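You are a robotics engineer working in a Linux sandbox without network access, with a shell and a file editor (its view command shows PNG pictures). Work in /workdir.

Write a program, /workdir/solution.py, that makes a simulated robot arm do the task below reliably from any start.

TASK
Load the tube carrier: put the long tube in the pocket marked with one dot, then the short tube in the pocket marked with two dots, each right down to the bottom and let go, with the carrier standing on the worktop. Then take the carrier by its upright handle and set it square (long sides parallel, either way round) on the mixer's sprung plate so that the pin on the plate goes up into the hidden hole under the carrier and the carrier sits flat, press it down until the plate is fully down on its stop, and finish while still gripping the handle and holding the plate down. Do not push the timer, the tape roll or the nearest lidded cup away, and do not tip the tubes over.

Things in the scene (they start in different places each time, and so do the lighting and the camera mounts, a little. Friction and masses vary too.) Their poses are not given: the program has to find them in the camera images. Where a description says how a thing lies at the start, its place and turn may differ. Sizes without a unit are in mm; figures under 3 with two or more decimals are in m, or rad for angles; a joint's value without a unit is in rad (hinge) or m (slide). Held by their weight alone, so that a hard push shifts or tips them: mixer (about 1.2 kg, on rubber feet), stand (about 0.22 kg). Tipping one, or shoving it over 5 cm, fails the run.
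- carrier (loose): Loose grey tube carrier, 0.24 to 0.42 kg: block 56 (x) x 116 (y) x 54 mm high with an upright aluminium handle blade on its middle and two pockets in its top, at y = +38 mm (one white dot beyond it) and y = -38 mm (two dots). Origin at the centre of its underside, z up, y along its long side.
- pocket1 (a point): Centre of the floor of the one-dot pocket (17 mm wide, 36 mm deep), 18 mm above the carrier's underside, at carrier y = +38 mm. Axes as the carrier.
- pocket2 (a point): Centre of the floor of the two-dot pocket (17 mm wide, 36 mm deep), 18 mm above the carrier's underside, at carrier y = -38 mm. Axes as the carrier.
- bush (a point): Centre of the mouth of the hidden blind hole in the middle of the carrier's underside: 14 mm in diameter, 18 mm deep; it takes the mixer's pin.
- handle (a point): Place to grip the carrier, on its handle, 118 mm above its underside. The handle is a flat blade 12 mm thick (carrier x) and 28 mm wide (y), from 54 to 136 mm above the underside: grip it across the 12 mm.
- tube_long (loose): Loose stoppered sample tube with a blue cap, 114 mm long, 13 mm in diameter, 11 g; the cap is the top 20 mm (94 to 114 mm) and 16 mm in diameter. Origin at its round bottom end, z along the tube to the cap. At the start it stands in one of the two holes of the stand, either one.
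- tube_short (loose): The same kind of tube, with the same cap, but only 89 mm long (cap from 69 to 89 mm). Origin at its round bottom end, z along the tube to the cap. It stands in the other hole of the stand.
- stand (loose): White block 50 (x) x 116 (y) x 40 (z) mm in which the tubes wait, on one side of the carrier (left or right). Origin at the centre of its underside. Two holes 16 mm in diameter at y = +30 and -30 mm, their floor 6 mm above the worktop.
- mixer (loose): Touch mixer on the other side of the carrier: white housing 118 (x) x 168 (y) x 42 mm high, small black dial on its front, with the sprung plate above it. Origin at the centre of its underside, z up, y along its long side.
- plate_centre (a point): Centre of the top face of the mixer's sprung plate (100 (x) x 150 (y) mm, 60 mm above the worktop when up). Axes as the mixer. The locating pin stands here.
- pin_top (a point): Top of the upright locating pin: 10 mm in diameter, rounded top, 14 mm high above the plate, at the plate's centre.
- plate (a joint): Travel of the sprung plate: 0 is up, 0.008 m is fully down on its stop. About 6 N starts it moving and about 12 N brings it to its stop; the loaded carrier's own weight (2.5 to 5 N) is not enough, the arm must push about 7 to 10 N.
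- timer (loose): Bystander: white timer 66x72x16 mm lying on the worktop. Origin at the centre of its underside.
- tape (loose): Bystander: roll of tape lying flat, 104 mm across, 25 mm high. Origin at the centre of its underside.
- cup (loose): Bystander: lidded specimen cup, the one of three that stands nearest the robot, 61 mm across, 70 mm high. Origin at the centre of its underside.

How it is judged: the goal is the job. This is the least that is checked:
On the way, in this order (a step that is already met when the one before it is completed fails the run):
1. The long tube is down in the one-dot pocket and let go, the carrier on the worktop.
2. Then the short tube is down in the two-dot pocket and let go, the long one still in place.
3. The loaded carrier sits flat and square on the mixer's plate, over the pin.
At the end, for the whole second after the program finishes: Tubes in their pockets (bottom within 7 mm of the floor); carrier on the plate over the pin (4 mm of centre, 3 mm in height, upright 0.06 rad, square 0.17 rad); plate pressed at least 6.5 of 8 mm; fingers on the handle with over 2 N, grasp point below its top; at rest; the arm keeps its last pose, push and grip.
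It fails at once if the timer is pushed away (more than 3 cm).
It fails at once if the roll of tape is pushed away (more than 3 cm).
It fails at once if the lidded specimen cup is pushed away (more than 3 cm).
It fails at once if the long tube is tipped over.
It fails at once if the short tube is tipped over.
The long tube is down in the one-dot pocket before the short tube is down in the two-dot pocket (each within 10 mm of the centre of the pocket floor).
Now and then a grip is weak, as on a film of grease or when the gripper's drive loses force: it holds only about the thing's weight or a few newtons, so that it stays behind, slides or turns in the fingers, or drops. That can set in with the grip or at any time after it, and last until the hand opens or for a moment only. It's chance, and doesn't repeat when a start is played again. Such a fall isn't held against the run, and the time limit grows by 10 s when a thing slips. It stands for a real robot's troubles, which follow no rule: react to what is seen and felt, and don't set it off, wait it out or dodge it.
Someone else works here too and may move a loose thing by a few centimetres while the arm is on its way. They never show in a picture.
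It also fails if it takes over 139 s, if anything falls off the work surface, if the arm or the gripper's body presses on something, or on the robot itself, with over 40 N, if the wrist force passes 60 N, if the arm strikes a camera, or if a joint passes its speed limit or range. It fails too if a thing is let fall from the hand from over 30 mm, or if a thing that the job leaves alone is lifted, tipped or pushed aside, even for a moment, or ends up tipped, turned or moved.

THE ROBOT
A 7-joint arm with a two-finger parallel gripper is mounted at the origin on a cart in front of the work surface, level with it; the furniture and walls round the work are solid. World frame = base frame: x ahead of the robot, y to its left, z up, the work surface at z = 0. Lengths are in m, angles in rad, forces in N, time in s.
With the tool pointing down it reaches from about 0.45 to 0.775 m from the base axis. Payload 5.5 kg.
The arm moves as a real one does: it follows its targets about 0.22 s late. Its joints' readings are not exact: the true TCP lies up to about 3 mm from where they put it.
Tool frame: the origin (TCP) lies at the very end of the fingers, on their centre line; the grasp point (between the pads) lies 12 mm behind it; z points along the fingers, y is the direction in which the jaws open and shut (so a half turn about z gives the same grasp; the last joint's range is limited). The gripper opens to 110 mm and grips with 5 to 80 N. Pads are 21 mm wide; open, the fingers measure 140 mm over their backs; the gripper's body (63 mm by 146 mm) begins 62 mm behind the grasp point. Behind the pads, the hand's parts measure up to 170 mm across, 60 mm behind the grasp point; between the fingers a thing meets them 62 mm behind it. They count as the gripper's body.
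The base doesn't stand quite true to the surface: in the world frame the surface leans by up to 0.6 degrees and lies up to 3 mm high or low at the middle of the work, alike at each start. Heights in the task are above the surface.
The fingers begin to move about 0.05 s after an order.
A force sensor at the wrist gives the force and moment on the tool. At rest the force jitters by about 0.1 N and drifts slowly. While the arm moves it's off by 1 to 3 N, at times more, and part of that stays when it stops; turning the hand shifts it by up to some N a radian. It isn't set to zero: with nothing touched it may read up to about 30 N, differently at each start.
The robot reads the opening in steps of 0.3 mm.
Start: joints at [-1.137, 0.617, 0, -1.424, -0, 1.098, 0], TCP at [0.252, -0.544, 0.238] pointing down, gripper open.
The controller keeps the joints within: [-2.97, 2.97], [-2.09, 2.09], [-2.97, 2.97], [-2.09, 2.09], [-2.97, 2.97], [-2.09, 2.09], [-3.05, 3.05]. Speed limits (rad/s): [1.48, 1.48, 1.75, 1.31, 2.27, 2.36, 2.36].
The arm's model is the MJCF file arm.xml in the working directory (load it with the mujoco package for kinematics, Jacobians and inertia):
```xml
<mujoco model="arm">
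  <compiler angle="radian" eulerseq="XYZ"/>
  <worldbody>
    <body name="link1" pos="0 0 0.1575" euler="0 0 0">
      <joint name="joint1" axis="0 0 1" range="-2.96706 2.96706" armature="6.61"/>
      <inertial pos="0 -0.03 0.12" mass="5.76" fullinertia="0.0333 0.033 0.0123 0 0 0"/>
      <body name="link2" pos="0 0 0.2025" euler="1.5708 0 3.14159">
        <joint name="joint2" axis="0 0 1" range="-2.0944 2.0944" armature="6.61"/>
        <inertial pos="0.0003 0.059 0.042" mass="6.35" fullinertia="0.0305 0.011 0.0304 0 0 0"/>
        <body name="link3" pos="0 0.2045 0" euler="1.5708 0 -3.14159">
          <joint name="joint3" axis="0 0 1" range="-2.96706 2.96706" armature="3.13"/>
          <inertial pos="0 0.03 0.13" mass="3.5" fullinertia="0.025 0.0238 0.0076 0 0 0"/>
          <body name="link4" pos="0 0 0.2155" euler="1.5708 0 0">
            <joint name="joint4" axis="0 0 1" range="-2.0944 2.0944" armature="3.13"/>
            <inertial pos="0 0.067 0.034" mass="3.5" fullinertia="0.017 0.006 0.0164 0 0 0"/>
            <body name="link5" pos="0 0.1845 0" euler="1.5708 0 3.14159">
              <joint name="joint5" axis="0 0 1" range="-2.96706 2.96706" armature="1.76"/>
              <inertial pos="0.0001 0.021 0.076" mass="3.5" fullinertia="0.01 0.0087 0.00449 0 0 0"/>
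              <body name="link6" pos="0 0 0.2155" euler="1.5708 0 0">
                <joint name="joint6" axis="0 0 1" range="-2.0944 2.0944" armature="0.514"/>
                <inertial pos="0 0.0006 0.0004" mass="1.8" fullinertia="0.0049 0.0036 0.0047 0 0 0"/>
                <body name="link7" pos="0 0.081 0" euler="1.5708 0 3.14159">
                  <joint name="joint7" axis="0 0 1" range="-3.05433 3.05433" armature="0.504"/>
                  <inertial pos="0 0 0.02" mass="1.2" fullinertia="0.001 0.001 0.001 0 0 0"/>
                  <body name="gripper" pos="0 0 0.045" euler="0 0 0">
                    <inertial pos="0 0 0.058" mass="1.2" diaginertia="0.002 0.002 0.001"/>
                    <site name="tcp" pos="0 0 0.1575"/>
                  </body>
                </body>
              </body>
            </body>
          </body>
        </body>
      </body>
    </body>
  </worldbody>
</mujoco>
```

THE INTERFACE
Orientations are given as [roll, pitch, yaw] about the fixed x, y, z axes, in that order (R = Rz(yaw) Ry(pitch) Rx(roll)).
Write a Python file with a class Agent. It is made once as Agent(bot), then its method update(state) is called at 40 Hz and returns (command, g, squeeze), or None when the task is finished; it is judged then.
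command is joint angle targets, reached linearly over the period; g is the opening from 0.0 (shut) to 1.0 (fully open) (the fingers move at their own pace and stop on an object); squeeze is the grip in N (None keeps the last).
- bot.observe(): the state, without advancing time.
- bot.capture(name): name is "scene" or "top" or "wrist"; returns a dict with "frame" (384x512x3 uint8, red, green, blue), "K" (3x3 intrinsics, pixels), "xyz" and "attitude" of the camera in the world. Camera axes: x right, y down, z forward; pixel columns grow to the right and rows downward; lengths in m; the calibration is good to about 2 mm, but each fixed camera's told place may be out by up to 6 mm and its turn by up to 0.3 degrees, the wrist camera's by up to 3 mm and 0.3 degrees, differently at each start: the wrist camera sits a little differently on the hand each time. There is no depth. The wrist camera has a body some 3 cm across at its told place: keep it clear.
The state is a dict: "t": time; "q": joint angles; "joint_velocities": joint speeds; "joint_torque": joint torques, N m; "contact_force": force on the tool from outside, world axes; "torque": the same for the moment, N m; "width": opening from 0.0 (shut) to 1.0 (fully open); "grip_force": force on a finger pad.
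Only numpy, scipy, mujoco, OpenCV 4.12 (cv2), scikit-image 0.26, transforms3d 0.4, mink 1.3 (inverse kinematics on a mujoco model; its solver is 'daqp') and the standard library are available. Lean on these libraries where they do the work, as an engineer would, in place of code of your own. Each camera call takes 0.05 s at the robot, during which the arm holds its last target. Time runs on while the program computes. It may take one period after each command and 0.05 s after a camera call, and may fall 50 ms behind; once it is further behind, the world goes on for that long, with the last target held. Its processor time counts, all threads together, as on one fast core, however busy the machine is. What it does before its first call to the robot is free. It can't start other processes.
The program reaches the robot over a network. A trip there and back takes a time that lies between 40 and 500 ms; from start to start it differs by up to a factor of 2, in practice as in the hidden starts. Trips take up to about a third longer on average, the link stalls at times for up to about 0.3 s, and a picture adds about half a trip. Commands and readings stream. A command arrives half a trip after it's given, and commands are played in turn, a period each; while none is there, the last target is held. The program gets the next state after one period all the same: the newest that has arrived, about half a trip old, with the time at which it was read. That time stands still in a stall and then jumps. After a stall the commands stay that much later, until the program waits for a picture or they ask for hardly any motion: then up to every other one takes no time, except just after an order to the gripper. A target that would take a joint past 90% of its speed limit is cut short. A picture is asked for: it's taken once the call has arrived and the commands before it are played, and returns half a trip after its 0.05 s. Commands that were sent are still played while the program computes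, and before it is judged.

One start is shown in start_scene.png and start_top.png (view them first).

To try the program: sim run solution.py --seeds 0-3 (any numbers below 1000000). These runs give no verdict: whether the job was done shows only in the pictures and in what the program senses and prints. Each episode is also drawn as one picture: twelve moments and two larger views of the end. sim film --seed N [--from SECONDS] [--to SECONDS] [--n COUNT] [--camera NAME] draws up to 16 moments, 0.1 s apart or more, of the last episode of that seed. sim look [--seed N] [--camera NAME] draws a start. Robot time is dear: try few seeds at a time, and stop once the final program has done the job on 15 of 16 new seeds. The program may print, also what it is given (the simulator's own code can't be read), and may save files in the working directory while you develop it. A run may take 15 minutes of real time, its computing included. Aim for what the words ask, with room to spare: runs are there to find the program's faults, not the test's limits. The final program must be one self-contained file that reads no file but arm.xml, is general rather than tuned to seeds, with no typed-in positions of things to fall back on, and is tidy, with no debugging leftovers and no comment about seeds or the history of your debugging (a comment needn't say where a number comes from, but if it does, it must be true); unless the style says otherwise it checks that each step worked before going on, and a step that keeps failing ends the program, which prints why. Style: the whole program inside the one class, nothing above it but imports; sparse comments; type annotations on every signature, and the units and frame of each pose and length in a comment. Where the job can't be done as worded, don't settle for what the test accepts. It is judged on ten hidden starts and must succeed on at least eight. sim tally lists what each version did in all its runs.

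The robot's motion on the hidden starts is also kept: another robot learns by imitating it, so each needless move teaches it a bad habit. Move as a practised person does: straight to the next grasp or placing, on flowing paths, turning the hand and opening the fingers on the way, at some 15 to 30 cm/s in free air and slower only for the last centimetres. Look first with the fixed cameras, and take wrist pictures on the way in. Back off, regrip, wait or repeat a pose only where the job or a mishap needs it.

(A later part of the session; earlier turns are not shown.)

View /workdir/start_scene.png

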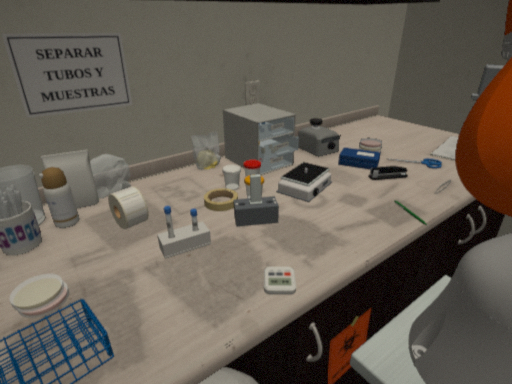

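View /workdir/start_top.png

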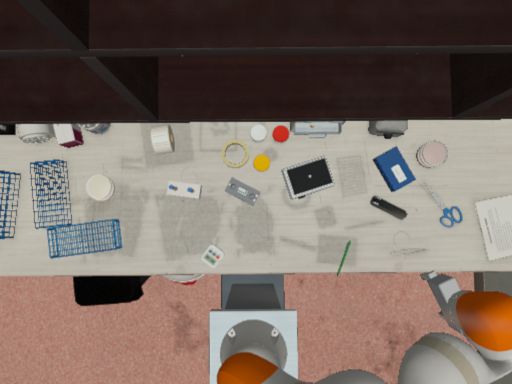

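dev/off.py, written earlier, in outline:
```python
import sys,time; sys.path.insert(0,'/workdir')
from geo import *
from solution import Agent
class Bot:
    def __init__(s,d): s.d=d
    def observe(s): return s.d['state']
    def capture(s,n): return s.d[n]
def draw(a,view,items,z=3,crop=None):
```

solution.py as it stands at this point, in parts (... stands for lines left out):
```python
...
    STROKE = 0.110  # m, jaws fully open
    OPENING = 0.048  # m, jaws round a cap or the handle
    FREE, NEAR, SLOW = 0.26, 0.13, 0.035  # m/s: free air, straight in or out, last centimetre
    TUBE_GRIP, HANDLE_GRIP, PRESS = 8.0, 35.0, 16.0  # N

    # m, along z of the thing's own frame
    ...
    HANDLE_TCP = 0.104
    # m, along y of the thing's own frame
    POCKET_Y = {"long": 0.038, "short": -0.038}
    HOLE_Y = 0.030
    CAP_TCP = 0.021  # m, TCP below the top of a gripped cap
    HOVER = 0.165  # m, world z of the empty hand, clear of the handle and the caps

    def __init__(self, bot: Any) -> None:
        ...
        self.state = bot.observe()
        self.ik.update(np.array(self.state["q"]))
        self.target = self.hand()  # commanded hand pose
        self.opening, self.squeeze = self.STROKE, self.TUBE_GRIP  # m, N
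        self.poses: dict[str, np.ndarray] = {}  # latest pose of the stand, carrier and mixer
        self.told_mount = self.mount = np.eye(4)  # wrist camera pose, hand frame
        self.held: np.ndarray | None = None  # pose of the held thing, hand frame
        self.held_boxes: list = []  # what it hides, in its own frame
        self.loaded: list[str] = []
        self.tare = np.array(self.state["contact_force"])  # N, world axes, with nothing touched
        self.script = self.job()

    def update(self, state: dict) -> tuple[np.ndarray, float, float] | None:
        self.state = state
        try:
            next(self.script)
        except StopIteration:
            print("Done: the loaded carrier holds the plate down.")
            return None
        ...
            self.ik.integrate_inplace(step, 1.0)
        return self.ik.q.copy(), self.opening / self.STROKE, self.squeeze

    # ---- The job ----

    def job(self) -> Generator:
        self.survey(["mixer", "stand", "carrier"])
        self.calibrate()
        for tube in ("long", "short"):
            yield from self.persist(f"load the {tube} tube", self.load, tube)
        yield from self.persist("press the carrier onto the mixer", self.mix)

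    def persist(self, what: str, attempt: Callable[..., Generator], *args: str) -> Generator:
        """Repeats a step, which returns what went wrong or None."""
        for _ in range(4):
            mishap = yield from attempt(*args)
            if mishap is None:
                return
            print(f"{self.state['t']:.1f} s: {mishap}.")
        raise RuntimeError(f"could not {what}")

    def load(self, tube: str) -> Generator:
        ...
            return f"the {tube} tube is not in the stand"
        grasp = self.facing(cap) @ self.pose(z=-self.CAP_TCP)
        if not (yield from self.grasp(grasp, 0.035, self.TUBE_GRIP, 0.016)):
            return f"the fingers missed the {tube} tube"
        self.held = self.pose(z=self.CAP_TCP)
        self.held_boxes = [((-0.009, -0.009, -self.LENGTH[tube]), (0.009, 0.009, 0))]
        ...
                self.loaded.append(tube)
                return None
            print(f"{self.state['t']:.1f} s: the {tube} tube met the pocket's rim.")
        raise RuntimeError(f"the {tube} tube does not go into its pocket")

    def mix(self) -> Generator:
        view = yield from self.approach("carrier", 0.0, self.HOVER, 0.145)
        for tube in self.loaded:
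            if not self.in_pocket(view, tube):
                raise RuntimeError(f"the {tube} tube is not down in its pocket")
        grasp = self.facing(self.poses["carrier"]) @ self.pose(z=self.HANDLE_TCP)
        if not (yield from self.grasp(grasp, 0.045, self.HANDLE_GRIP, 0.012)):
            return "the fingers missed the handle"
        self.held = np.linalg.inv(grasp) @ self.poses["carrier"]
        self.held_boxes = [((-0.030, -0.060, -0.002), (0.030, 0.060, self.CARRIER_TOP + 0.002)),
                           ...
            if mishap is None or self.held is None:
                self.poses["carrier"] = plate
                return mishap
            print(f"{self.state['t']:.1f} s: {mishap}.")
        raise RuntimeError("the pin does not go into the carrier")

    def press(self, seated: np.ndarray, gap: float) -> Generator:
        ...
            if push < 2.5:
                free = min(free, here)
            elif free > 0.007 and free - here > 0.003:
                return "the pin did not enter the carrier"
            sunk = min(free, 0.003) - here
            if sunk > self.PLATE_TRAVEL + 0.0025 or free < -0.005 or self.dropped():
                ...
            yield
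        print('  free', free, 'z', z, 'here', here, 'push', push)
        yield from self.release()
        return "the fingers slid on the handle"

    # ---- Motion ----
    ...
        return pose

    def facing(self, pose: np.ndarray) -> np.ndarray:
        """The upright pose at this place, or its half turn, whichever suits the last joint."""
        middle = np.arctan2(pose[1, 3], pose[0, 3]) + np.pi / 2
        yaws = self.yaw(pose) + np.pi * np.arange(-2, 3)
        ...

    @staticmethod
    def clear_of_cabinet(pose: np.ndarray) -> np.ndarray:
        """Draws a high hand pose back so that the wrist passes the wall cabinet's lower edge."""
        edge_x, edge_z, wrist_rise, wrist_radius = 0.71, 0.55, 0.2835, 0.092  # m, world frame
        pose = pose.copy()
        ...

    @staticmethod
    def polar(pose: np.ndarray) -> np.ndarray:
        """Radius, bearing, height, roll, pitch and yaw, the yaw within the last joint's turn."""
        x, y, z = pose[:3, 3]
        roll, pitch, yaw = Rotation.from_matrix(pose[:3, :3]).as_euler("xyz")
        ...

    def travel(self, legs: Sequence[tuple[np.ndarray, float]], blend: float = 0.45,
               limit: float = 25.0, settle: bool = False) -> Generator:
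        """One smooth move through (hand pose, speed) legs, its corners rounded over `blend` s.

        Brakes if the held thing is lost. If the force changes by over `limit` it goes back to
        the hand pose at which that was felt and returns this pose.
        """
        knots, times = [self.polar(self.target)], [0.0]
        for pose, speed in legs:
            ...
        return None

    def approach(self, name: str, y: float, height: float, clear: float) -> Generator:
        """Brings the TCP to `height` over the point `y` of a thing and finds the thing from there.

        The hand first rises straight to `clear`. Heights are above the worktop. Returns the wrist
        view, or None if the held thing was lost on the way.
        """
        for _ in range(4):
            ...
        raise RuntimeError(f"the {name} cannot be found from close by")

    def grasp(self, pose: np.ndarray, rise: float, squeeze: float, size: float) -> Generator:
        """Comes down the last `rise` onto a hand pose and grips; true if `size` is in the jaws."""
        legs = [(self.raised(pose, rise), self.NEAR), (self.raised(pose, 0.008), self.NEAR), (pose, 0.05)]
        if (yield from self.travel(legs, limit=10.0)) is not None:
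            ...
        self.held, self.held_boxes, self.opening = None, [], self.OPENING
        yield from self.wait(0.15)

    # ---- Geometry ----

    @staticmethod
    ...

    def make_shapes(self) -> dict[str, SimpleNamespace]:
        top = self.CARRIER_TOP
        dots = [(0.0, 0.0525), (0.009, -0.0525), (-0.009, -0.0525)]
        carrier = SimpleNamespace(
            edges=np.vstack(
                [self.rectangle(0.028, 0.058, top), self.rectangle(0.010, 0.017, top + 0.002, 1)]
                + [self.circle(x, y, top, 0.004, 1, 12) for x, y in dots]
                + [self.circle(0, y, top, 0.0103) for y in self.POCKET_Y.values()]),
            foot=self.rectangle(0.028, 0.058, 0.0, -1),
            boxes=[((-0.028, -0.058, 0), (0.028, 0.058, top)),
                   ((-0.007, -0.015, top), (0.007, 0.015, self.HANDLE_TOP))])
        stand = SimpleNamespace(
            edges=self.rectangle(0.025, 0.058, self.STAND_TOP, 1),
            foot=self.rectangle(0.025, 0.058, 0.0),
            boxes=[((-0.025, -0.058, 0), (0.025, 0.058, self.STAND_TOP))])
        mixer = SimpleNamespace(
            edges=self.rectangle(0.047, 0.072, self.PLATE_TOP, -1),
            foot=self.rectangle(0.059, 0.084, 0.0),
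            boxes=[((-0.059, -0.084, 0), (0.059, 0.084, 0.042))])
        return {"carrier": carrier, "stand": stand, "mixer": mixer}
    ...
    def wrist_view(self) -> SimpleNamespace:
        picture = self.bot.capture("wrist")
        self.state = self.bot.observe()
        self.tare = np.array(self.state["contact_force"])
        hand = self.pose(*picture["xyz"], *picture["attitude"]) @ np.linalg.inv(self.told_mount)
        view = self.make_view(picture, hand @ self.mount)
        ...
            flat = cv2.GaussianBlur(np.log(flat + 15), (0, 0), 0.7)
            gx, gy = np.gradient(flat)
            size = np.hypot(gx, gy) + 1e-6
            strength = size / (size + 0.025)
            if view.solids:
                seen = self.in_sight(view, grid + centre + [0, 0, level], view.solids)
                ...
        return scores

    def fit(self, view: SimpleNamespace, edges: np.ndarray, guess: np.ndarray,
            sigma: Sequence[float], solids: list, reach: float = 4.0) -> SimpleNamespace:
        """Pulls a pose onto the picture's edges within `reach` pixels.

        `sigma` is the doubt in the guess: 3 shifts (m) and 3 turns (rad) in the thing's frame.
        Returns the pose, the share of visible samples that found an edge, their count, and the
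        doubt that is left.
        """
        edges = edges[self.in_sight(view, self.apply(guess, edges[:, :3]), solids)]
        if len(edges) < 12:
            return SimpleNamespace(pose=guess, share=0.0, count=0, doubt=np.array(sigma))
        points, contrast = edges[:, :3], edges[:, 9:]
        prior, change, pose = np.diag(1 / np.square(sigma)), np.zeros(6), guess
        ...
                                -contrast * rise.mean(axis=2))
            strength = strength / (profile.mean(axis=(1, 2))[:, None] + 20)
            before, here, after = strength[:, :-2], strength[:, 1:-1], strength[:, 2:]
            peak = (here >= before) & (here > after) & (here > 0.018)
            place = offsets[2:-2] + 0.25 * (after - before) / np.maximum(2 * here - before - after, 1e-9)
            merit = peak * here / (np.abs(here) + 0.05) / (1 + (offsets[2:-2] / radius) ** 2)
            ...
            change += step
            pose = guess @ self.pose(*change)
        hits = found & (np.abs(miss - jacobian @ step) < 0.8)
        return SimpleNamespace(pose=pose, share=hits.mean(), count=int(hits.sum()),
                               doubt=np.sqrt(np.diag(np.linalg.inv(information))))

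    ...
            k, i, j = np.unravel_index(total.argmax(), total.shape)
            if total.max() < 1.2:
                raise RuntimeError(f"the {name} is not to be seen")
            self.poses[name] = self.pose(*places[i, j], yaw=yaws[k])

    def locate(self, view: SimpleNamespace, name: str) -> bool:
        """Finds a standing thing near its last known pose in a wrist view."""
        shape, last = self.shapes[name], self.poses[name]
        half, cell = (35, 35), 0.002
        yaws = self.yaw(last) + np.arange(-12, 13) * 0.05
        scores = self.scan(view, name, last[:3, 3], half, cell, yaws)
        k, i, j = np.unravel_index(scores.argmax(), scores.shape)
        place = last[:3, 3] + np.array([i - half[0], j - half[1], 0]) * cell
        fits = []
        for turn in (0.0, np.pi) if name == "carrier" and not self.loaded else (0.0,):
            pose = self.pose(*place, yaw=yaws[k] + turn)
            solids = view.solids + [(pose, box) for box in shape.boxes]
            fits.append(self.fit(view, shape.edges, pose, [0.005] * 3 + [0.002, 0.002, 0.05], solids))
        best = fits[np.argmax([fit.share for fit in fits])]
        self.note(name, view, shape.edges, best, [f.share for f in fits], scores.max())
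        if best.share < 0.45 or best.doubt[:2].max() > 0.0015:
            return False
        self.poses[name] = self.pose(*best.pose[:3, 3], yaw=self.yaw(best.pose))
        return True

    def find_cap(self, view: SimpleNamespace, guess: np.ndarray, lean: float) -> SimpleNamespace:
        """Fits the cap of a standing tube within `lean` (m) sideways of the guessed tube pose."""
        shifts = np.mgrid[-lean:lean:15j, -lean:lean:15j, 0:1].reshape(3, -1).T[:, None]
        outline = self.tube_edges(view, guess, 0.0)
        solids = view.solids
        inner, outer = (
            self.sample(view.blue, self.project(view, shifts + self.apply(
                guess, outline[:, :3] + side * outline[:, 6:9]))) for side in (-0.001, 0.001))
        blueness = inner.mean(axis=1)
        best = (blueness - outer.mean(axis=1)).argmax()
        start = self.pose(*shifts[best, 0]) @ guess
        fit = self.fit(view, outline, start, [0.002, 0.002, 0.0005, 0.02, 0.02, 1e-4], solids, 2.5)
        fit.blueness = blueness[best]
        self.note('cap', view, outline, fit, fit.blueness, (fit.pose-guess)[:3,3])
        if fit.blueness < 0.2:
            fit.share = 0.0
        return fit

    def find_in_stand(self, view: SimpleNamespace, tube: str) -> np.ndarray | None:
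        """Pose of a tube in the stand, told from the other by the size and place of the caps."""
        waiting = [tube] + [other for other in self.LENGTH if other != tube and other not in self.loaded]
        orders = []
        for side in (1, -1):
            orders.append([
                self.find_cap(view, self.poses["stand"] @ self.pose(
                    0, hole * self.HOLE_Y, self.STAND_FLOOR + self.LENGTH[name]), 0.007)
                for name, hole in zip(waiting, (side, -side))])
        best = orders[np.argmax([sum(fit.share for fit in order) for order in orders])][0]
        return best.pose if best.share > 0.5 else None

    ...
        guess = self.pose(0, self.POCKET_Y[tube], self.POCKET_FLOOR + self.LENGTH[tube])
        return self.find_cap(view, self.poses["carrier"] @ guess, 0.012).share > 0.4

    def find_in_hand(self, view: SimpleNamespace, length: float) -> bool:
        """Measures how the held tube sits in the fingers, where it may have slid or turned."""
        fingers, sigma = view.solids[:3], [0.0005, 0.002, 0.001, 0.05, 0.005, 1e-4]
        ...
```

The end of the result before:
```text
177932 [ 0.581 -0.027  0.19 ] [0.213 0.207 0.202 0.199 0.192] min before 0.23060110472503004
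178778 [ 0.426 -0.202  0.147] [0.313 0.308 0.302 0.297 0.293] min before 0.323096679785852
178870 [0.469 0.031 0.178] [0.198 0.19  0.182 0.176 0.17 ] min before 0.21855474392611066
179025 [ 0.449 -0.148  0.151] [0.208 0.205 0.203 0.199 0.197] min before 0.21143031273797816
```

```bash
cd /workdir; cp solution.py dev/v1.py; cat > dev/job.txt <<'E'
    # ---- The job ----

    def job(self) -> Generator:
        self.survey(["mixer", "stand", "carrier"])
        self.calibrate()
        for tube in ("long", "short"):
            yield from self.persist(f"load the {tube} tube", self.load, tube)
        yield from self.persist("press the carrier onto the mixer", self.mix)

    def persist(self, what: str, attempt: Callable[..., Generator], *args: str) -> Generator:
        """Repeats a step, which returns what went wrong or None."""
        for _ in range(4):
            mishap = yield from attempt(*args)
            if mishap is None:
                return
            self.report(mishap)
        raise RuntimeError(f"could not {what}")

    def report(self, mishap: str) -> None:
        print(f"{self.state['t']:.1f} s: {mishap}.")

    def load(self, tube: str) -> Generator:
        view = yield from self.approach("stand", 0.0, self.STAND_FLOOR + self.LENGTH[tube] + 0.025)
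        cap = self.find_in_stand(view, tube)
        if cap is None:
            return (yield from self.seek(tube))
        grasp = self.facing(cap) @ self.pose(z=-self.CAP_TCP)
        if not (yield from self.grasp(grasp, 0.030, self.TUBE_GRIP, 0.016)):
            return f"the fingers missed the {tube} tube"
        self.held = self.pose(z=self.CAP_TCP)
        self.held_boxes = [((-0.009, -0.009, -self.LENGTH[tube]), (0.009, 0.009, 0))]
        return (yield from self.place(tube))

    def place(self, tube: str) -> Generator:
        length = self.LENGTH[tube]
        hang = length - self.CAP_TCP  # m, tube bottom below the TCP
        high = self.HANDLE_TOP + 0.012 + hang
        for _ in range(4):
            view = yield from self.approach("carrier", self.POCKET_Y[tube], high, 0.070 + hang, high)
            if view is None or not self.find_tube_in_hand(view, length):
                yield from self.release()
                return f"the {tube} tube slipped in the fingers"
            mishap = yield from self.insert(tube)
            if self.dropped():
                self.report(f"the {tube} tube fell on the way down")
                yield from self.release()
                return (yield from self.seek(tube))
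            if mishap is None:
                yield from self.release()
                self.loaded.append(tube)
                return None
            self.report(mishap)
        raise RuntimeError(f"the {tube} tube does not go into its pocket")

    def insertion(self, tube: str) -> np.ndarray:
        """Hand pose that stands the held tube on the floor of its pocket."""
        floor = self.facing(self.poses["carrier"] @ self.pose(0, self.POCKET_Y[tube], self.POCKET_FLOOR))
        return floor @ self.pose(z=self.LENGTH[tube]) @ np.linalg.inv(self.held)

    def insert(self, tube: str) -> Generator:
        """Lowers the held tube from above the handle until it meets the floor of its pocket."""
        depth = self.CARRIER_TOP - self.POCKET_FLOOR
        down = self.insertion(tube)
        legs = [(self.clear_of_cabinet(self.level_with(down)), self.NEAR),
                (self.raised(down, depth + 0.016), 0.2)]
        if not self.loaded:  # the carrier has so far been seen only from afar
            if (yield from self.travel(legs, limit=6.0)) is not None:
                return f"the {tube} tube touched something above the carrier"
            view = yield from self.look()
            if not (self.locate(view, "carrier") and self.find_tube_in_hand(view, self.LENGTH[tube])):
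                return f"the {tube} tube or the carrier is out of sight"
            down = self.insertion(tube)
            if np.linalg.norm((down - self.target)[:2, 3]) > 0.045:
                return "the carrier has moved away"
            legs = [(self.raised(down, depth + 0.014), 0.08)]
        # A tube pushed up in the fingers must not bring the palm down on the handle.
        lowest = self.poses["carrier"][2, 3] + 0.068 - down[2, 3]
        legs += [(self.raised(down, max(rise, lowest)), speed)
                 for rise, speed in ((depth + 0.004, 0.08), (0.003, 0.04), (-0.0012, 0.02))]
        touch = yield from self.travel(legs, 0.35, limit=4.5, settle=True)
        if touch is not None:
            return None if touch[2, 3] - down[2, 3] < 0.024 else f"the {tube} tube missed its pocket"
        view = yield from self.look()
        if self.dropped() or not self.locate(view, "carrier"):
            return "the carrier is out of sight"
        if np.linalg.norm((self.insertion(tube) - down)[:2, 3]) > 0.006:
            return f"the {tube} tube came down beside its pocket"
        return None

    def seek(self, tube: str) -> Generator:
        """A tube that is neither in the stand nor in the hand may have dropped into its pocket."""
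        view = yield from self.approach("carrier", 0.0, self.HOVER)
        if not self.in_pocket(view, tube):
            raise RuntimeError(f"the {tube} tube stands neither in the stand nor in its pocket")
        self.loaded.append(tube)

    def mix(self) -> Generator:
        view = yield from self.approach("carrier", 0.0, self.HOVER)
        for tube in self.loaded:
            if not self.in_pocket(view, tube):
                raise RuntimeError(f"the {tube} tube is not down in its pocket")
        grasp = self.facing(self.poses["carrier"]) @ self.pose(z=self.HANDLE_TCP)
        if not (yield from self.grasp(grasp, 0.045, self.HANDLE_GRIP, 0.012)):
            return "the fingers missed the handle"
        self.held = np.linalg.inv(grasp) @ self.poses["carrier"]
        self.held_boxes = [((-0.030, -0.060, -0.002), (0.030, 0.060, self.CARRIER_TOP + 0.002)),
                           ((-0.011, -0.044, self.CARRIER_TOP), (0.011, 0.052, self.HANDLE_TOP))]
        offset = (self.poses["carrier"] - self.poses["mixer"])[:3, 3] - [0, 0, self.PLATE_TOP]
        on_pin = np.linalg.norm(offset) < 0.005
        high = self.PIN_TOP + 0.016 + self.HANDLE_TCP
        for attempt in range(4):
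            if on_pin and attempt == 0:
                mishap = yield from self.press(grasp, 0.0)
            else:
                view = yield from self.approach("mixer", 0.0, high, high - 0.005, high)
                if view is None or not self.find_carrier_in_hand(view):
                    yield from self.give_up_carrier()
                    return "the carrier slipped in the fingers"
                plate = self.facing(self.poses["mixer"] @ self.pose(z=self.PLATE_TOP))
                plate = plate @ self.pose(yaw=np.pi * (self.held[0, 0] < 0))
                mishap = yield from self.press(plate @ np.linalg.inv(self.held),
                                               self.PIN_TOP - self.PLATE_TOP)
            if mishap is None or self.held is None:
                return mishap
            self.report(mishap)
        raise RuntimeError("the pin does not go into the carrier")

    def give_up_carrier(self) -> Generator:
        """Opens the hand and notes where the carrier should now stand: below where it was last held."""
        pose = self.last_hold @ self.held
        over_plate = np.all(np.abs((np.linalg.inv(self.poses["mixer"]) @ pose)[:2, 3]) < [0.05, 0.075])
        z = self.poses["mixer"][2, 3] + self.PLATE_TOP if over_plate else 0.0
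        self.poses["carrier"] = self.pose(*pose[:2, 3], z, yaw=self.yaw(pose))
        self.height_doubt["carrier"] = 0.004
        yield from self.release()

    def press(self, seated: np.ndarray, pin: float) -> Generator:
        """Lowers the carrier over `pin` m of pin to the hand pose `seated`, then on to the plate's stop.

        Heights here are the hand's, above `seated`. The readings come late, so the command never
        leads the last height without contact by much more than the plate can give.
        """
        if pin:
            above = self.raised(seated, max(self.target[2, 3] - seated[2, 3] - 0.004, pin + 0.008))
            yield from self.travel([(above, 0.07), (self.raised(seated, pin - 0.002), self.SLOW)], 0.3)
        z = self.target[2, 3] - seated[2, 3]
        free, firm_since = pin + 0.001, None
        for _ in self.wait(12.0):
            push = self.state["contact_force"][2] - self.tare[2]
            here = self.hand()[2, 3] - seated[2, 3]
            if push < 3.0:
                free = min(free, here)
            elif free > 0.008 and free - here > 0.004:
                return "the pin did not enter the carrier"
            if min(free, 0.003) - here > self.PLATE_TRAVEL + 0.0025 or free < -0.006 or self.dropped():
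                break
            if push < self.PRESS:
                firm_since = None
                lowest = min(free - self.PLATE_TRAVEL - 0.0005, here - 0.0005)
                creep = 4e-5 * (self.PRESS + 3 - push)  # m/s
                z = min(z - creep * self.PERIOD, max(z - 0.015 * self.PERIOD, lowest))
            elif firm_since is None:
                firm_since = self.state["t"]
            elif self.state["t"] - firm_since > 0.3:
                print('  free', free, 'z', z, 'here', here, 'push', push)
                if not self.over_pin():
                    return "the carrier is not over the pin"
                if self.state["contact_force"][2] - self.tare[2] > self.PRESS - 1:
                    return None
            self.target = self.raised(seated, z)
            yield
        print('  free', free, 'z', z, 'here', here, 'push', push)
        yield from self.give_up_carrier()
        return "the fingers slid on the handle"

    # ---- Motion ----

    @staticmethod
    def raised(pose: np.ndarray, rise: float) -> np.ndarray:
        pose = pose.copy()
        pose[2, 3] += rise
        return pose

    def level_with(self, pose: np.ndarray) -> np.ndarray:
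        return self.raised(pose, self.target[2, 3] - pose[2, 3])

    def facing(self, pose: np.ndarray) -> np.ndarray:
        """The upright pose at this place, or its half turn, whichever suits the last joint."""
        middle = np.arctan2(pose[1, 3], pose[0, 3]) + np.pi / 2
        yaws = self.yaw(pose) + np.pi * np.arange(-2, 3)
        yaws = yaws[np.abs(yaws - middle) < 2.95]
        yaw = yaws[np.abs(yaws - self.polar(self.target)[5]).argmin()]
        return self.pose(*pose[:3, 3], yaw=yaw)

    @staticmethod
    def clear_of_cabinet(pose: np.ndarray) -> np.ndarray:
        """Draws a high hand pose back so that the wrist passes the wall cabinet's lower edge."""
        edge_x, edge_z = 0.71, 0.55  # m, world frame
        wrist_rise, wrist_radius = 0.2835, 0.090  # m, above the TCP and round that point
        pose = pose.copy()
        gap = max(edge_z - wrist_rise - pose[2, 3], 0.0)
        if gap < wrist_radius:
            pose[0, 3] = min(pose[0, 3], edge_x - np.sqrt(wrist_radius ** 2 - gap ** 2))
        return pose

    @staticmethod
    def polar(pose: np.ndarray) -> np.ndarray:
        """Radius, bearing, height, roll, pitch and yaw, the yaw within the last joint's turn."""
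        x, y, z = pose[:3, 3]
        roll, pitch, yaw = Rotation.from_matrix(pose[:3, :3]).as_euler("xyz")
        bearing = np.arctan2(y, x)
        low = bearing - np.pi / 2
        return np.array([np.hypot(x, y), bearing, z, roll, pitch, low + (yaw - low) % (2 * np.pi)])

    def wait(self, duration: float) -> Generator:
        for _ in range(round(duration / self.PERIOD)):
            yield

    def dropped(self) -> bool:
        return self.held is not None and self.width() < 0.008

    def weak_at_pickup(self) -> bool:
        """The grip has gone weak while the thing can still be put straight back."""
        return (self.held is not None and self.state["grip_force"] < 0.3 * self.squeeze
                and np.linalg.norm((self.target - self.pickup)[:3, 3]) < 0.025)

    def travel(self, legs: Sequence[tuple[np.ndarray, float]], blend: float = 0.45,
               limit: float = 25.0, settle: bool = False,
               halt: Callable[[], bool] | None = None) -> Generator:
        """One smooth move through (hand pose, speed) legs, its corners rounded over `blend` s.

        Brakes if the held thing is lost. If the hand is pushed up with over `limit`, or hard from
        any side, it goes back to the pose at which that was felt and returns this pose.
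        """
        knots, times = [self.polar(self.target)], [0.0]
        for pose, speed in legs:
            knot = self.polar(pose)
            step = knot - knots[-1]
            distance = np.linalg.norm(step[:3] * [1, (knot[0] + knots[-1][0]) / 2, 1])
            turning = np.linalg.norm(step[3:]) / self.TURN
            times.append(times[-1] + max(distance / speed, turning, 1e-3))
            knots.append(knot)
        window = np.hanning(round(blend / self.PERIOD) + 2)[1:-1]
        end = times[-1]
        for tick in range(1, round((end + blend + 2.0) / self.PERIOD)):
            moments = np.minimum((tick - np.arange(len(window))) * self.PERIOD, end)
            radius, bearing, z, *angles = (np.average(np.interp(moments, times, column), weights=window)
                                           for column in np.transpose(knots))
            self.target = self.pose(radius * np.cos(bearing), radius * np.sin(bearing), z, *angles)
            yield
            force = self.state["contact_force"] - self.tare
            if force[2] > limit or np.linalg.norm(force) > 25.0:
                self.target = self.hand()
                return self.target
            if halt is not None and halt():
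                break
            if self.dropped():
                end = min(end, tick * self.PERIOD)
            arrived = not settle or np.linalg.norm((self.hand() - self.target)[:3, 3]) < 0.0002
            if moments[-1] >= end and arrived:
                break
        return None

    def route(self, goal: np.ndarray, lift: float, cruise: float) -> list[tuple[np.ndarray, float]]:
        """Legs to a hand pose: straight up to world height `lift`, across no lower than `cruise`."""
        start, legs = self.target, []
        way = (goal - start)[:2, 3]
        distance = np.linalg.norm(way) + 1e-9
        if distance < 0.045:
            cruise = goal[2, 3]
        lift = min(lift, cruise)
        if start[2, 3] < lift:
            legs.append((self.raised(start, lift - start[2, 3]), 0.2))
        for pose, side in ((start, 1), (goal, -1)):
            if pose[2, 3] < cruise - 0.003:
                shoulder = self.raised(pose, cruise - pose[2, 3])
                shoulder[:2, 3] += side * way * min(0.5, 0.035 / distance)
                legs.append((self.clear_of_cabinet(shoulder), self.FREE))
        return legs + [(goal, self.FREE)]

    def approach(self, name: str, y: float, height: float,
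                 lift: float = 0.150, cruise: float = HOVER) -> Generator:
        """Brings the TCP to `height` over the point `y` of a thing and finds the thing from there.

        Returns the wrist view, or None if the held thing slipped on the way.
        """
        for _ in range(4):
            aim = self.poses[name] @ self.pose(0, y, height)
            base = max(self.poses[name][2, 3], 0.0)
            legs = self.route(self.clear_of_cabinet(self.facing(aim)), base + lift, base + cruise)
            if (yield from self.travel(legs, 0.55, halt=self.weak_at_pickup)) is not None:
                self.report(f"the hand bumped into something on its way to the {name}")
                yield from self.wait(0.8)
                continue
            if self.weak_at_pickup():
                yield from self.travel([(self.pickup, 0.06)], 0.25)
                yield from self.wait(0.2)
                return None
            view = None if self.dropped() else (yield from self.look())
            if self.dropped():
                return None
            if not self.locate(view, name):
                self.report(f"the {name} is not where it was")
                self.survey([name])
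            elif np.linalg.norm((self.poses[name] @ self.pose(0, y, height) - aim)[:2, 3]) < 0.03:
                return view
        raise RuntimeError(f"could not get a close look at the {name}")

    def look(self) -> Generator:
        yield from self.wait(0.1)
        view = self.wrist_view()
        self.tare = np.array(self.state["contact_force"])
        return view

    def grasp(self, pose: np.ndarray, rise: float, squeeze: float, size: float) -> Generator:
        """Comes down the last `rise` onto a hand pose and grips; true if `size` is in the jaws."""
        legs = [(self.raised(pose, rise), self.NEAR), (self.raised(pose, 0.008), 0.1), (pose, 0.05)]
        if (yield from self.travel(legs, limit=8.0)) is not None:
            return False
        yield from self.wait(0.15)
        self.opening, self.squeeze, self.pickup = 0.0, squeeze, pose
        for _ in self.wait(1.5):
            yield
            if self.state["grip_force"] > 0.5 * squeeze or self.width() < size / 2:
                break
        if abs(self.width() - size) < 0.002 and self.state["grip_force"] > 0.5 * squeeze:
            return True
        yield from self.release()
        return False

    def release(self) -> Generator:
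        self.held, self.held_boxes, self.opening = None, [], self.OPENING
        yield from self.wait(0.15)

E
python - <<'E'
s=open('solution.py').read()
def rep(a,b):
    global s
    assert s.count(a)==1,a
    s=s.replace(a,b)
def between(a,b,new):
    global s
    i=s.index(a); j=s.index(b,i); s=s[:i]+new+s[j:]
between('    # ---- The job','    # ---- Geometry',open('dev/job.txt').read())
rep("        self.tare = np.array(self.state[\"contact_force\"])\n        hand =","        hand =")
rep("    TUBE_GRIP, HANDLE_GRIP, PRESS = 8.0","    TURN = 1.0  # rad/s\n    TUBE_GRIP, HANDLE_GRIP, PRESS = 7.0")
rep("self.opening, self.squeeze = self.STROKE,","self.opening, self.squeeze = self.OPENING,")
rep("        self.told_mount = self.mount","        self.height_doubt: dict[str, float] = {}  # m, in the z of those poses\n        self.pickup = self.last_hold = self.target  # hand poses: at the last grasp, last felt holding\n        self.told_mount = self.mount")
rep("        self.state = state\n","        self.state = state\n        if self.held is not None and not self.dropped():\n            self.last_hold = self.hand()\n")
# shapes
rep("            foot=self.rectangle(0.028, 0.058, 0.0, -1),","            foot=self.rectangle(0.028, 0.058, 0.0, -1), faintest=self.FAINT,")
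rep("            foot=self.rectangle(0.025, 0.058, 0.0),","            foot=self.rectangle(0.025, 0.058, 0.0), faintest=2 * self.FAINT,")
rep("            foot=self.rectangle(0.059, 0.084, 0.0),","            foot=self.rectangle(0.059, 0.084, 0.0), faintest=7 * self.FAINT,")
rep("    HOVER = 0.165","    FAINT = 0.018  # relative change of brightness per pixel that still counts as an edge\n    HOVER = 0.165")
rep("strength = size / (size + 0.025)","strength = size / (size + 1.4 * shape.faintest)")
rep("solids: list, reach: float = 4.0) ->","solids: list, reach: float = 4.0, faintest: float = FAINT) ->")
rep("(here > 0.018)","(here > faintest)")
rep("""        Returns the pose, the share of visible samples that found an edge, their count, and the
        doubt that is left.""","""        Returns the pose, the share of visible samples that found an edge, a score that also
        weighs how strong those edges are, and the doubt that is left.""")
rep("share=0.0, count=0,","share=0.0, score=0.0,")
rep("""        return SimpleNamespace(pose=pose, share=hits.mean(), count=int(hits.sum()),""","""        score = np.sum(here[best][hits] / (here[best][hits] + 0.1))
        return SimpleNamespace(pose=pose, share=hits.mean(), score=score,""")
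rep("            self.poses[name] = self.pose(*places[i, j], yaw=yaws[k])\n","""            yaw = yaws[k]
            if name in self.poses and np.cos(yaw - self.yaw(self.poses[name])) < 0:
                yaw += np.pi
            self.poses[name], self.height_doubt[name] = self.pose(*places[i, j], yaw=yaw), 0.003
""")
between('    def locate(','    def find_cap','''    def locate(self, view: SimpleNamespace, name: str) -> bool:
        """Finds a standing thing near its last known pose in a wrist view."""
        shape, last = self.shapes[name], self.poses[name]
        half, cell = (35, 35), 0.002
        yaws = self.yaw(last) + np.arange(-12, 13) * 0.05
        scores = self.scan(view, name, last[:3, 3], half, cell, yaws)
        k, i, j = np.unravel_index(scores.argmax(), scores.shape)
        pose = self.pose(*(last[:3, 3] + np.array([i - half[0], j - half[1], 0]) * cell), yaw=yaws[k])
        solids = view.solids + [(pose, box) for box in shape.boxes]
        if name == "carrier" and not self.loaded and self.dots_reversed(view, pose, solids):
            pose = pose @ self.pose(yaw=np.pi)
        sigma = [0.005, 0.005, self.height_doubt[name], 0.002, 0.002, 0.05]
        fit = self.fit(view, shape.edges, pose, sigma, solids, faintest=shape.faintest)
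        self.note(name, view, shape.edges, fit, scores.max())
        if fit.share < 0.45 or fit.doubt[:2].max() > 0.0015:
            return False
        self.poses[name] = self.pose(*fit.pose[:3, 3], yaw=self.yaw(fit.pose))
        self.height_doubt[name] = max(fit.doubt[2], 0.0006)
        return True

    def dots_reversed(self, view: SimpleNamespace, pose: np.ndarray, solids: list) -> bool:
        """Whether the single dot shows at the -y end of this carrier pose, the pair at the +y end."""
        evidence = 0.0
        for end in (1, -1):
            spots = self.apply(pose, np.array([(x, end * self.DOT_Y, self.CARRIER_TOP)
                                               for x in (-self.DOT_X, 0, self.DOT_X)]))
            if self.in_sight(view, spots, solids).all():
                evidence += end * self.sample(view.grey, self.project(view, spots))[0] @ [-0.5, 1, -0.5]
        print('  dots', evidence)
        return evidence < 0

    def over_pin(self) -> bool:
        """Whether the held carrier is seen in the middle of the pressed plate, and square on it."""
        view = self.wrist_view()
        self.poses["mixer"] = self.raised(self.poses["mixer"], -self.PLATE_TRAVEL)
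        seen = self.locate(view, "mixer")
        self.poses["mixer"] = self.raised(self.poses["mixer"], self.PLATE_TRAVEL)
        offset = np.linalg.inv(self.poses["mixer"]) @ view.hand @ self.held
        print('  offset', offset[:3, 3], offset[1, 0])
        return seen and np.linalg.norm(offset[:2, 3]) < 0.006 and abs(offset[1, 0]) < 0.1

''')
rep("dots = [(0.0, 0.0525), (0.009, -0.0525), (-0.009, -0.0525)]","dots = [(0.0, self.DOT_Y), (self.DOT_X, -self.DOT_Y), (-self.DOT_X, -self.DOT_Y)]")
rep("    HOLE_Y = 0.030\n","    HOLE_Y = 0.030\n    DOT_X, DOT_Y = 0.009, 0.0525  # m, carrier frame\n")
between('    def find_in_hand(','    def note','''    def find_tube_in_hand(self, view: SimpleNamespace, length: float) -> bool:
        """Measures how the held tube sits in the fingers, where it may have slid or turned."""
        fingers, sigma = view.solids[:3], [0.0005, 0.002, 0.001, 0.05, 0.005, 1e-4]
        by_cap = self.width() > 0.0145
        slides = np.arange(-0.020, 0.026, 0.004) if by_cap else np.arange(0.022, 0.046, 0.004)
        guesses = [self.held] + [self.pose(roll=roll) @ self.pose(z=self.CAP_TCP + slide)
                                 for slide in slides for roll in (0.0, 0.08, -0.08, 0.2, -0.2)]
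        fits = []
        for guess in view.hand @ np.array(guesses):
            fits.append(self.fit(view, self.tube_edges(view, guess, length), guess, sigma, fingers, 5.0))
            if fits[0].share > 0.72:
                break
        best = fits[np.argmax([fit.share * fit.score for fit in fits])]
        self.note('held', view, self.tube_edges(view, best.pose, length), best, len(fits), self.polar(np.linalg.inv(view.hand) @ best.pose)[3:5], (np.linalg.inv(view.hand) @ best.pose)[:3,3])
        if best.share > 0.35:
            self.held = np.linalg.inv(view.hand) @ best.pose
        return not self.dropped()

    def find_carrier_in_hand(self, view: SimpleNamespace) -> bool:
        """Measures how the carrier hangs in the fingers, where it may have slid or turned."""
        grip = self.pose(z=self.HANDLE_TCP + 0.012)  # carrier frame
        edges = self.shapes["carrier"].edges - np.r_[grip[:3, 3], np.zeros(7)]
        sigma = [0.0005, 0.001, 0.001, 0.02, 0.004, 0.004]
        guesses = [grip] + [grip @ self.pose(z=-slide, roll=roll)
                            for slide in np.arange(0, 0.03, 0.004) for roll in np.arange(-3, 4) * 0.04]
        fits = []
        for guess in view.hand @ self.held @ np.array(guesses):
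            solids = view.solids[:3] + [(guess @ np.linalg.inv(grip), self.held_boxes[1])]
            fits.append(self.fit(view, edges, guess, sigma, solids, 3.0, 3 * self.FAINT))
            if fits[0].share > 0.75:
                break
        best = fits[np.argmax([fit.share * fit.score for fit in fits])]
        held = np.linalg.inv(view.hand) @ best.pose @ np.linalg.inv(grip)
        self.note('heldc', view, edges, best, len(fits), self.polar(held)[3:5], held[:3,3])
        if best.share > 0.4:
            self.held = held
        return not self.dropped()

''')
rep("sum(fit.share for fit in order)","sum(fit.share for fit in order)")
open('solution.py','w').write(s)
E
sed -i 's/{fit.count}/{fit.score:.0f}/' dev/wrap.py
cat > dev/rp.py <<'E'
from off import *
import glob
def note(s,name,view,edges,fit,*a): print(f"  {name} {fit.pose[:3,3]} {s.yaw(fit.pose):.3f} share {fit.share:.2f}/{fit.score:.0f} d{(fit.doubt[:3]*1000).round(1)}",*[np.round(x,4) for x in a])
Agent.note=note
def start(f):
    log,pics,notes=pickle.load(open(f,'rb'))
    a=Agent(Bot({'state':pics[2][2],'wrist':pics[2][1],'top':pics[0][1],'scene':pics[1][1]})); a.calibrate(); a.survey(['mixer','stand','carrier'])
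    def V(i): a.bot.d={'state':pics[i][2],'wrist':pics[i][1]}; return a.wrist_view()
    return a,V,notes
if __name__=='__main__':
  for f in sorted(glob.glob('data/run_*')):
    a,V,notes=start(f); print(f)
    for k,n,_,_ in notes:
        if n=='mixer':
            a.held=a.pose(z=-.104); a.held_boxes=[((-0.030, -0.060, -0.002), (0.030, 0.060, .056)),((-0.011, -0.044, .054), (0.011, 0.052, .136))]
            v=V(k); a.locate(v,'mixer'); a.find_carrier_in_hand(v); break
    k=[k for k,n,_,_ in notes if n=='carrier'][0]; a.held=a.pose(z=.021); a.held_boxes=[((-0.009, -0.009, -.114), (0.009, 0.009, 0))]; a.locate(V(k),'carrier')
    if '178870' in f: v=V(5); t=time.time(); a.find_tube_in_hand(v,.114); print(time.time()-t)
E
python dev/rp.py; python dev/off.py
```

```text
data/run_176532.pkl
  mixer [ 0.5075 -0.2279  0.0011] 0.165 share 1.00/91 d[0.1 0.1 0.3] 0.4252
  heldc [ 0.5112 -0.2238  0.203 ] 0.156 share 0.86/58 d[0.2 0.6 0.4] 1 [-0.005  -0.0008] [ 0.0003 -0.0001 -0.1029]
  dots 167.12893676757812
  carrier [ 0.4782 -0.0115 -0.0002] -0.346 share 0.84/86 d[0.1 0.1 0.5] 0.664
data/run_177847.pkl
  dots 74.6417007446289
  carrier [ 0.4448  0.0828 -0.0013] 0.462 share 0.79/60 d[0.1 0.2 0.8] 0.4576
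data/run_177848.pkl
  dots 165.60889053344727
  carrier [ 0.463   0.0027 -0.0011] -0.582 share 0.59/62 d[0.2 0.2 0.8] 0.4148
data/run_177854.pkl
  dots 152.4985237121582
  carrier [ 0.5566  0.0136 -0.0004] -0.034 share 0.92/100 d[0.1 0.1 0.5] 0.6726
data/run_177932.pkl
  mixer [ 0.5072 -0.1627  0.0013] -0.307 share 1.00/97 d[0.1 0.1 0.3] 0.5024
  heldc [ 0.5129 -0.1542  0.2069] -0.342 share 0.88/61 d[0.2 0.6 0.4] 1 [-0.0056  0.    ] [-0.     -0.0002 -0.1029]
  dots 178.62012481689453
  carrier [0.5918 0.0262 0.0004] -0.000 share 0.93/106 d[0.1 0.1 0.5] 0.7278
data/run_178696.pkl
  mixer [ 0.5901  0.2743 -0.0018] -0.313 share 1.00/88 d[0.1 0.1 0.4] 0.4271
  heldc [0.5946 0.2723 0.2067] -0.340 share 0.85/60 d[0.2 0.6 0.4] 1 [-0.0059 -0.0003] [ 0.0001 -0.0002 -0.1031]
  dots 60.59117126464844
  carrier [ 0.4513 -0.0528  0.    ] 0.267 share 0.61/41 d[0.2 0.2 1.1] 0.3578
data/run_178710.pkl
  mixer [ 0.5694 -0.2129  0.0014] -0.222 share 1.00/80 d[0.1 0.1 0.4] 0.3812
  heldc [ 0.5695 -0.206   0.2067] -0.267 share 0.85/58 d[0.2 0.6 0.4] 1 [-0.0009 -0.0006] [ 0.0002  0.0002 -0.1032]
  dots 164.9206657409668
  carrier [ 0.463   0.0027 -0.0012] -0.582 share 0.59/62 d[0.2 0.2 0.8] 0.415
data/run_178714.pkl
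  mixer [ 0.6455 -0.184   0.0016] -0.115 share 1.00/81 d[0.1 0.1 0.4] 0.3677
  heldc [ 0.6515 -0.1813  0.2065] -0.083 share 0.86/60 d[0.2 0.6 0.4] 1 [-0.0006 -0.0004] [ 0.0001  0.0001 -0.1033]
  dots 176.74998092651367
  carrier [ 0.465   0.0543 -0.0013] 0.285 share 0.81/66 d[0.1 0.2 0.7] 0.4797
data/run_178778.pkl
  mixer [ 0.5219  0.3297 -0.0028] -0.235 share 1.00/86 d[0.1 0.1 0.4] 0.3925
  heldc [0.5246 0.3244 0.2067] -0.247 share 0.84/59 d[0.2 0.6 0.4] 1 [-0.0054 -0.0005] [ 0.0002 -0.0003 -0.1031]
  dots 74.80751037597656
  carrier [ 0.4448  0.0828 -0.0016] 0.463 share 0.81/62 d[0.1 0.2 0.8] 0.4634
data/run_178870.pkl
  dots 60.48500061035156
  carrier [ 0.4786 -0.0052 -0.    ] 0.266 share 0.75/54 d[0.1 0.2 0.7] 0.5111
  held [0.4687 0.0323 0.2861] 0.266 share 0.96/31 d[0.2 0.6 0.9] 31 [0.0071 0.0018] [0.     0.0008 0.0509]
0.07332730293273926
data/run_178969.pkl
  mixer [ 0.4276  0.3026 -0.0021] 0.232 share 1.00/88 d[0.1 0.1 0.4] 0.421
  heldc [0.4292 0.3025 0.2068] 0.264 share 0.88/62 d[0.2 0.6 0.4] 1 [-0.0064 -0.0002] [ 0.0001 -0.0004 -0.1031]
  dots 73.81363677978516
  carrier [ 0.5719  0.0722 -0.0003] 0.320 share 0.86/76 d[0.1 0.1 0.7] 0.5466
data/run_179025.pkl
  mixer [ 0.6107  0.2127 -0.0009] 0.297 share 1.00/79 d[0.1 0.1 0.4] 0.3275
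  heldc [0.616  0.2136 0.2065] 0.259 share 0.86/57 d[0.2 0.6 0.4] 1 [-0.006   0.0002] [-0.0001 -0.0001 -0.1033]
  dots 124.3128776550293
  carrier [ 0.5578 -0.1281  0.0006] -0.105 share 0.67/54 d[0.2 0.2 0.7] 0.4286
data/run_179045.pkl
  mixer [ 0.5503 -0.211   0.0012] 0.244 share 1.00/87 d[0.1 0.1 0.4] 0.3708
  heldc [ 0.5526 -0.2049  0.2072] 0.244 share 0.87/60 d[0.2 0.6 0.4] 1 [-0.0045 -0.0007] [ 0.0003 -0.     -0.1027]
  dots 160.01721572875977
  carrier [ 0.5087 -0.0125 -0.0001] -0.399 share 0.91/92 d[0.1 0.1 0.5] 0.655
[ 0.0014 -0.0018 -0.0016] [ 0.0002 -0.0007 -0.0019]
0  mixer [ 0.511 -0.231] 0.17 1.76/1.00 stand [0.525 0.35 ] -0.09 1.77/1.12 carrier [ 0.476 -0.014] -0.35 2.58/1.68 0.81
[-0.0015 -0.0014 -0.0014] [ 0.0008  0.0003 -0.0025]
1  mixer [0.515 0.36 ] -0.09 2.03/1.15 stand [ 0.501 -0.276] 0.17 1.58/1.15 carrier [0.553 0.021] 0.00 2.71/1.83 0.85
2  mixer [ 0.511 -0.161] -0.35 1.88/0.98 stand [0.497 0.284] -0.17 1.74/1.36 carrier [0.578 0.042] 0.00 2.46/1.77 0.79
3  mixer [0.522 0.329] -0.26 1.97/1.07 stand [ 0.431 -0.224] 0.17 1.70/1.14 carrier [0.458 0.06 ] 0.44 2.12/1.66 0.8
4  mixer [0.592 0.276] -0.35 1.82/1.11 stand [ 0.553 -0.326] -0.26 1.75/1.45 carrier [ 0.455 -0.052] 0.26 2.09/1.75 0.8
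5  mixer [ 0.567 -0.21 ] -0.26 1.56/0.85 stand [0.595 0.27 ] -0.44 2.03/1.24 carrier [0.462 0.007] -0.61 2.08/1.71 0.8
6  mixer [0.427 0.304] 0.26 2.07/1.11 stand [ 0.438 -0.158] -0.09 2.05/1.35 carrier [0.57  0.074] 0.35 2.24/1.59 0.79
7  mixer [0.616 0.217] 0.26 2.01/1.12 stand [ 0.448 -0.133] 0.26 1.95/1.36 carrier [ 0.581 -0.116] -0.09 2.23/1.74 0.8
8  mixer [ 0.651 -0.186] -0.09 1.45/0.72 stand [0.466 0.357] 0.09 1.99/1.20 carrier [0.473 0.056] 0.26 1.94/1.59 0.8
9  mixer [ 0.557 -0.228] -0.09 1.44/0.87 stand [0.494 0.347] 0.35 2.15/1.37 carrier [ 0.483 -0.01 ] 0.26 2.13/1.54 0.84
10  mixer [ 0.553 -0.21 ] 0.26 1.69/0.98 stand [0.469 0.196] -0.35 1.76/1.31 carrier [ 0.511 -0.01 ] -0.44 2.19/1.64 0.83
11  mixer [0.518 0.28 ] -0.26 1.88/1.07 stand [ 0.385 -0.178] -0.26 1.97/1.39 carrier [0.536 0.024] -0.09 2.37/1.80 0.79
12  mixer [0.626 0.192] -0.35 1.84/1.00 stand [ 0.584 -0.214] -0.17 1.62/1.47 carrier [0.462 0.098] 0.44 2.11/1.76 0.75
13  mixer [ 0.469 -0.147] -0.26 1.65/0.91 stand [0.403 0.368] -0.17 1.64/1.27 carrier [0.623 0.004] 0.44 2.78/1.89 0.79
```

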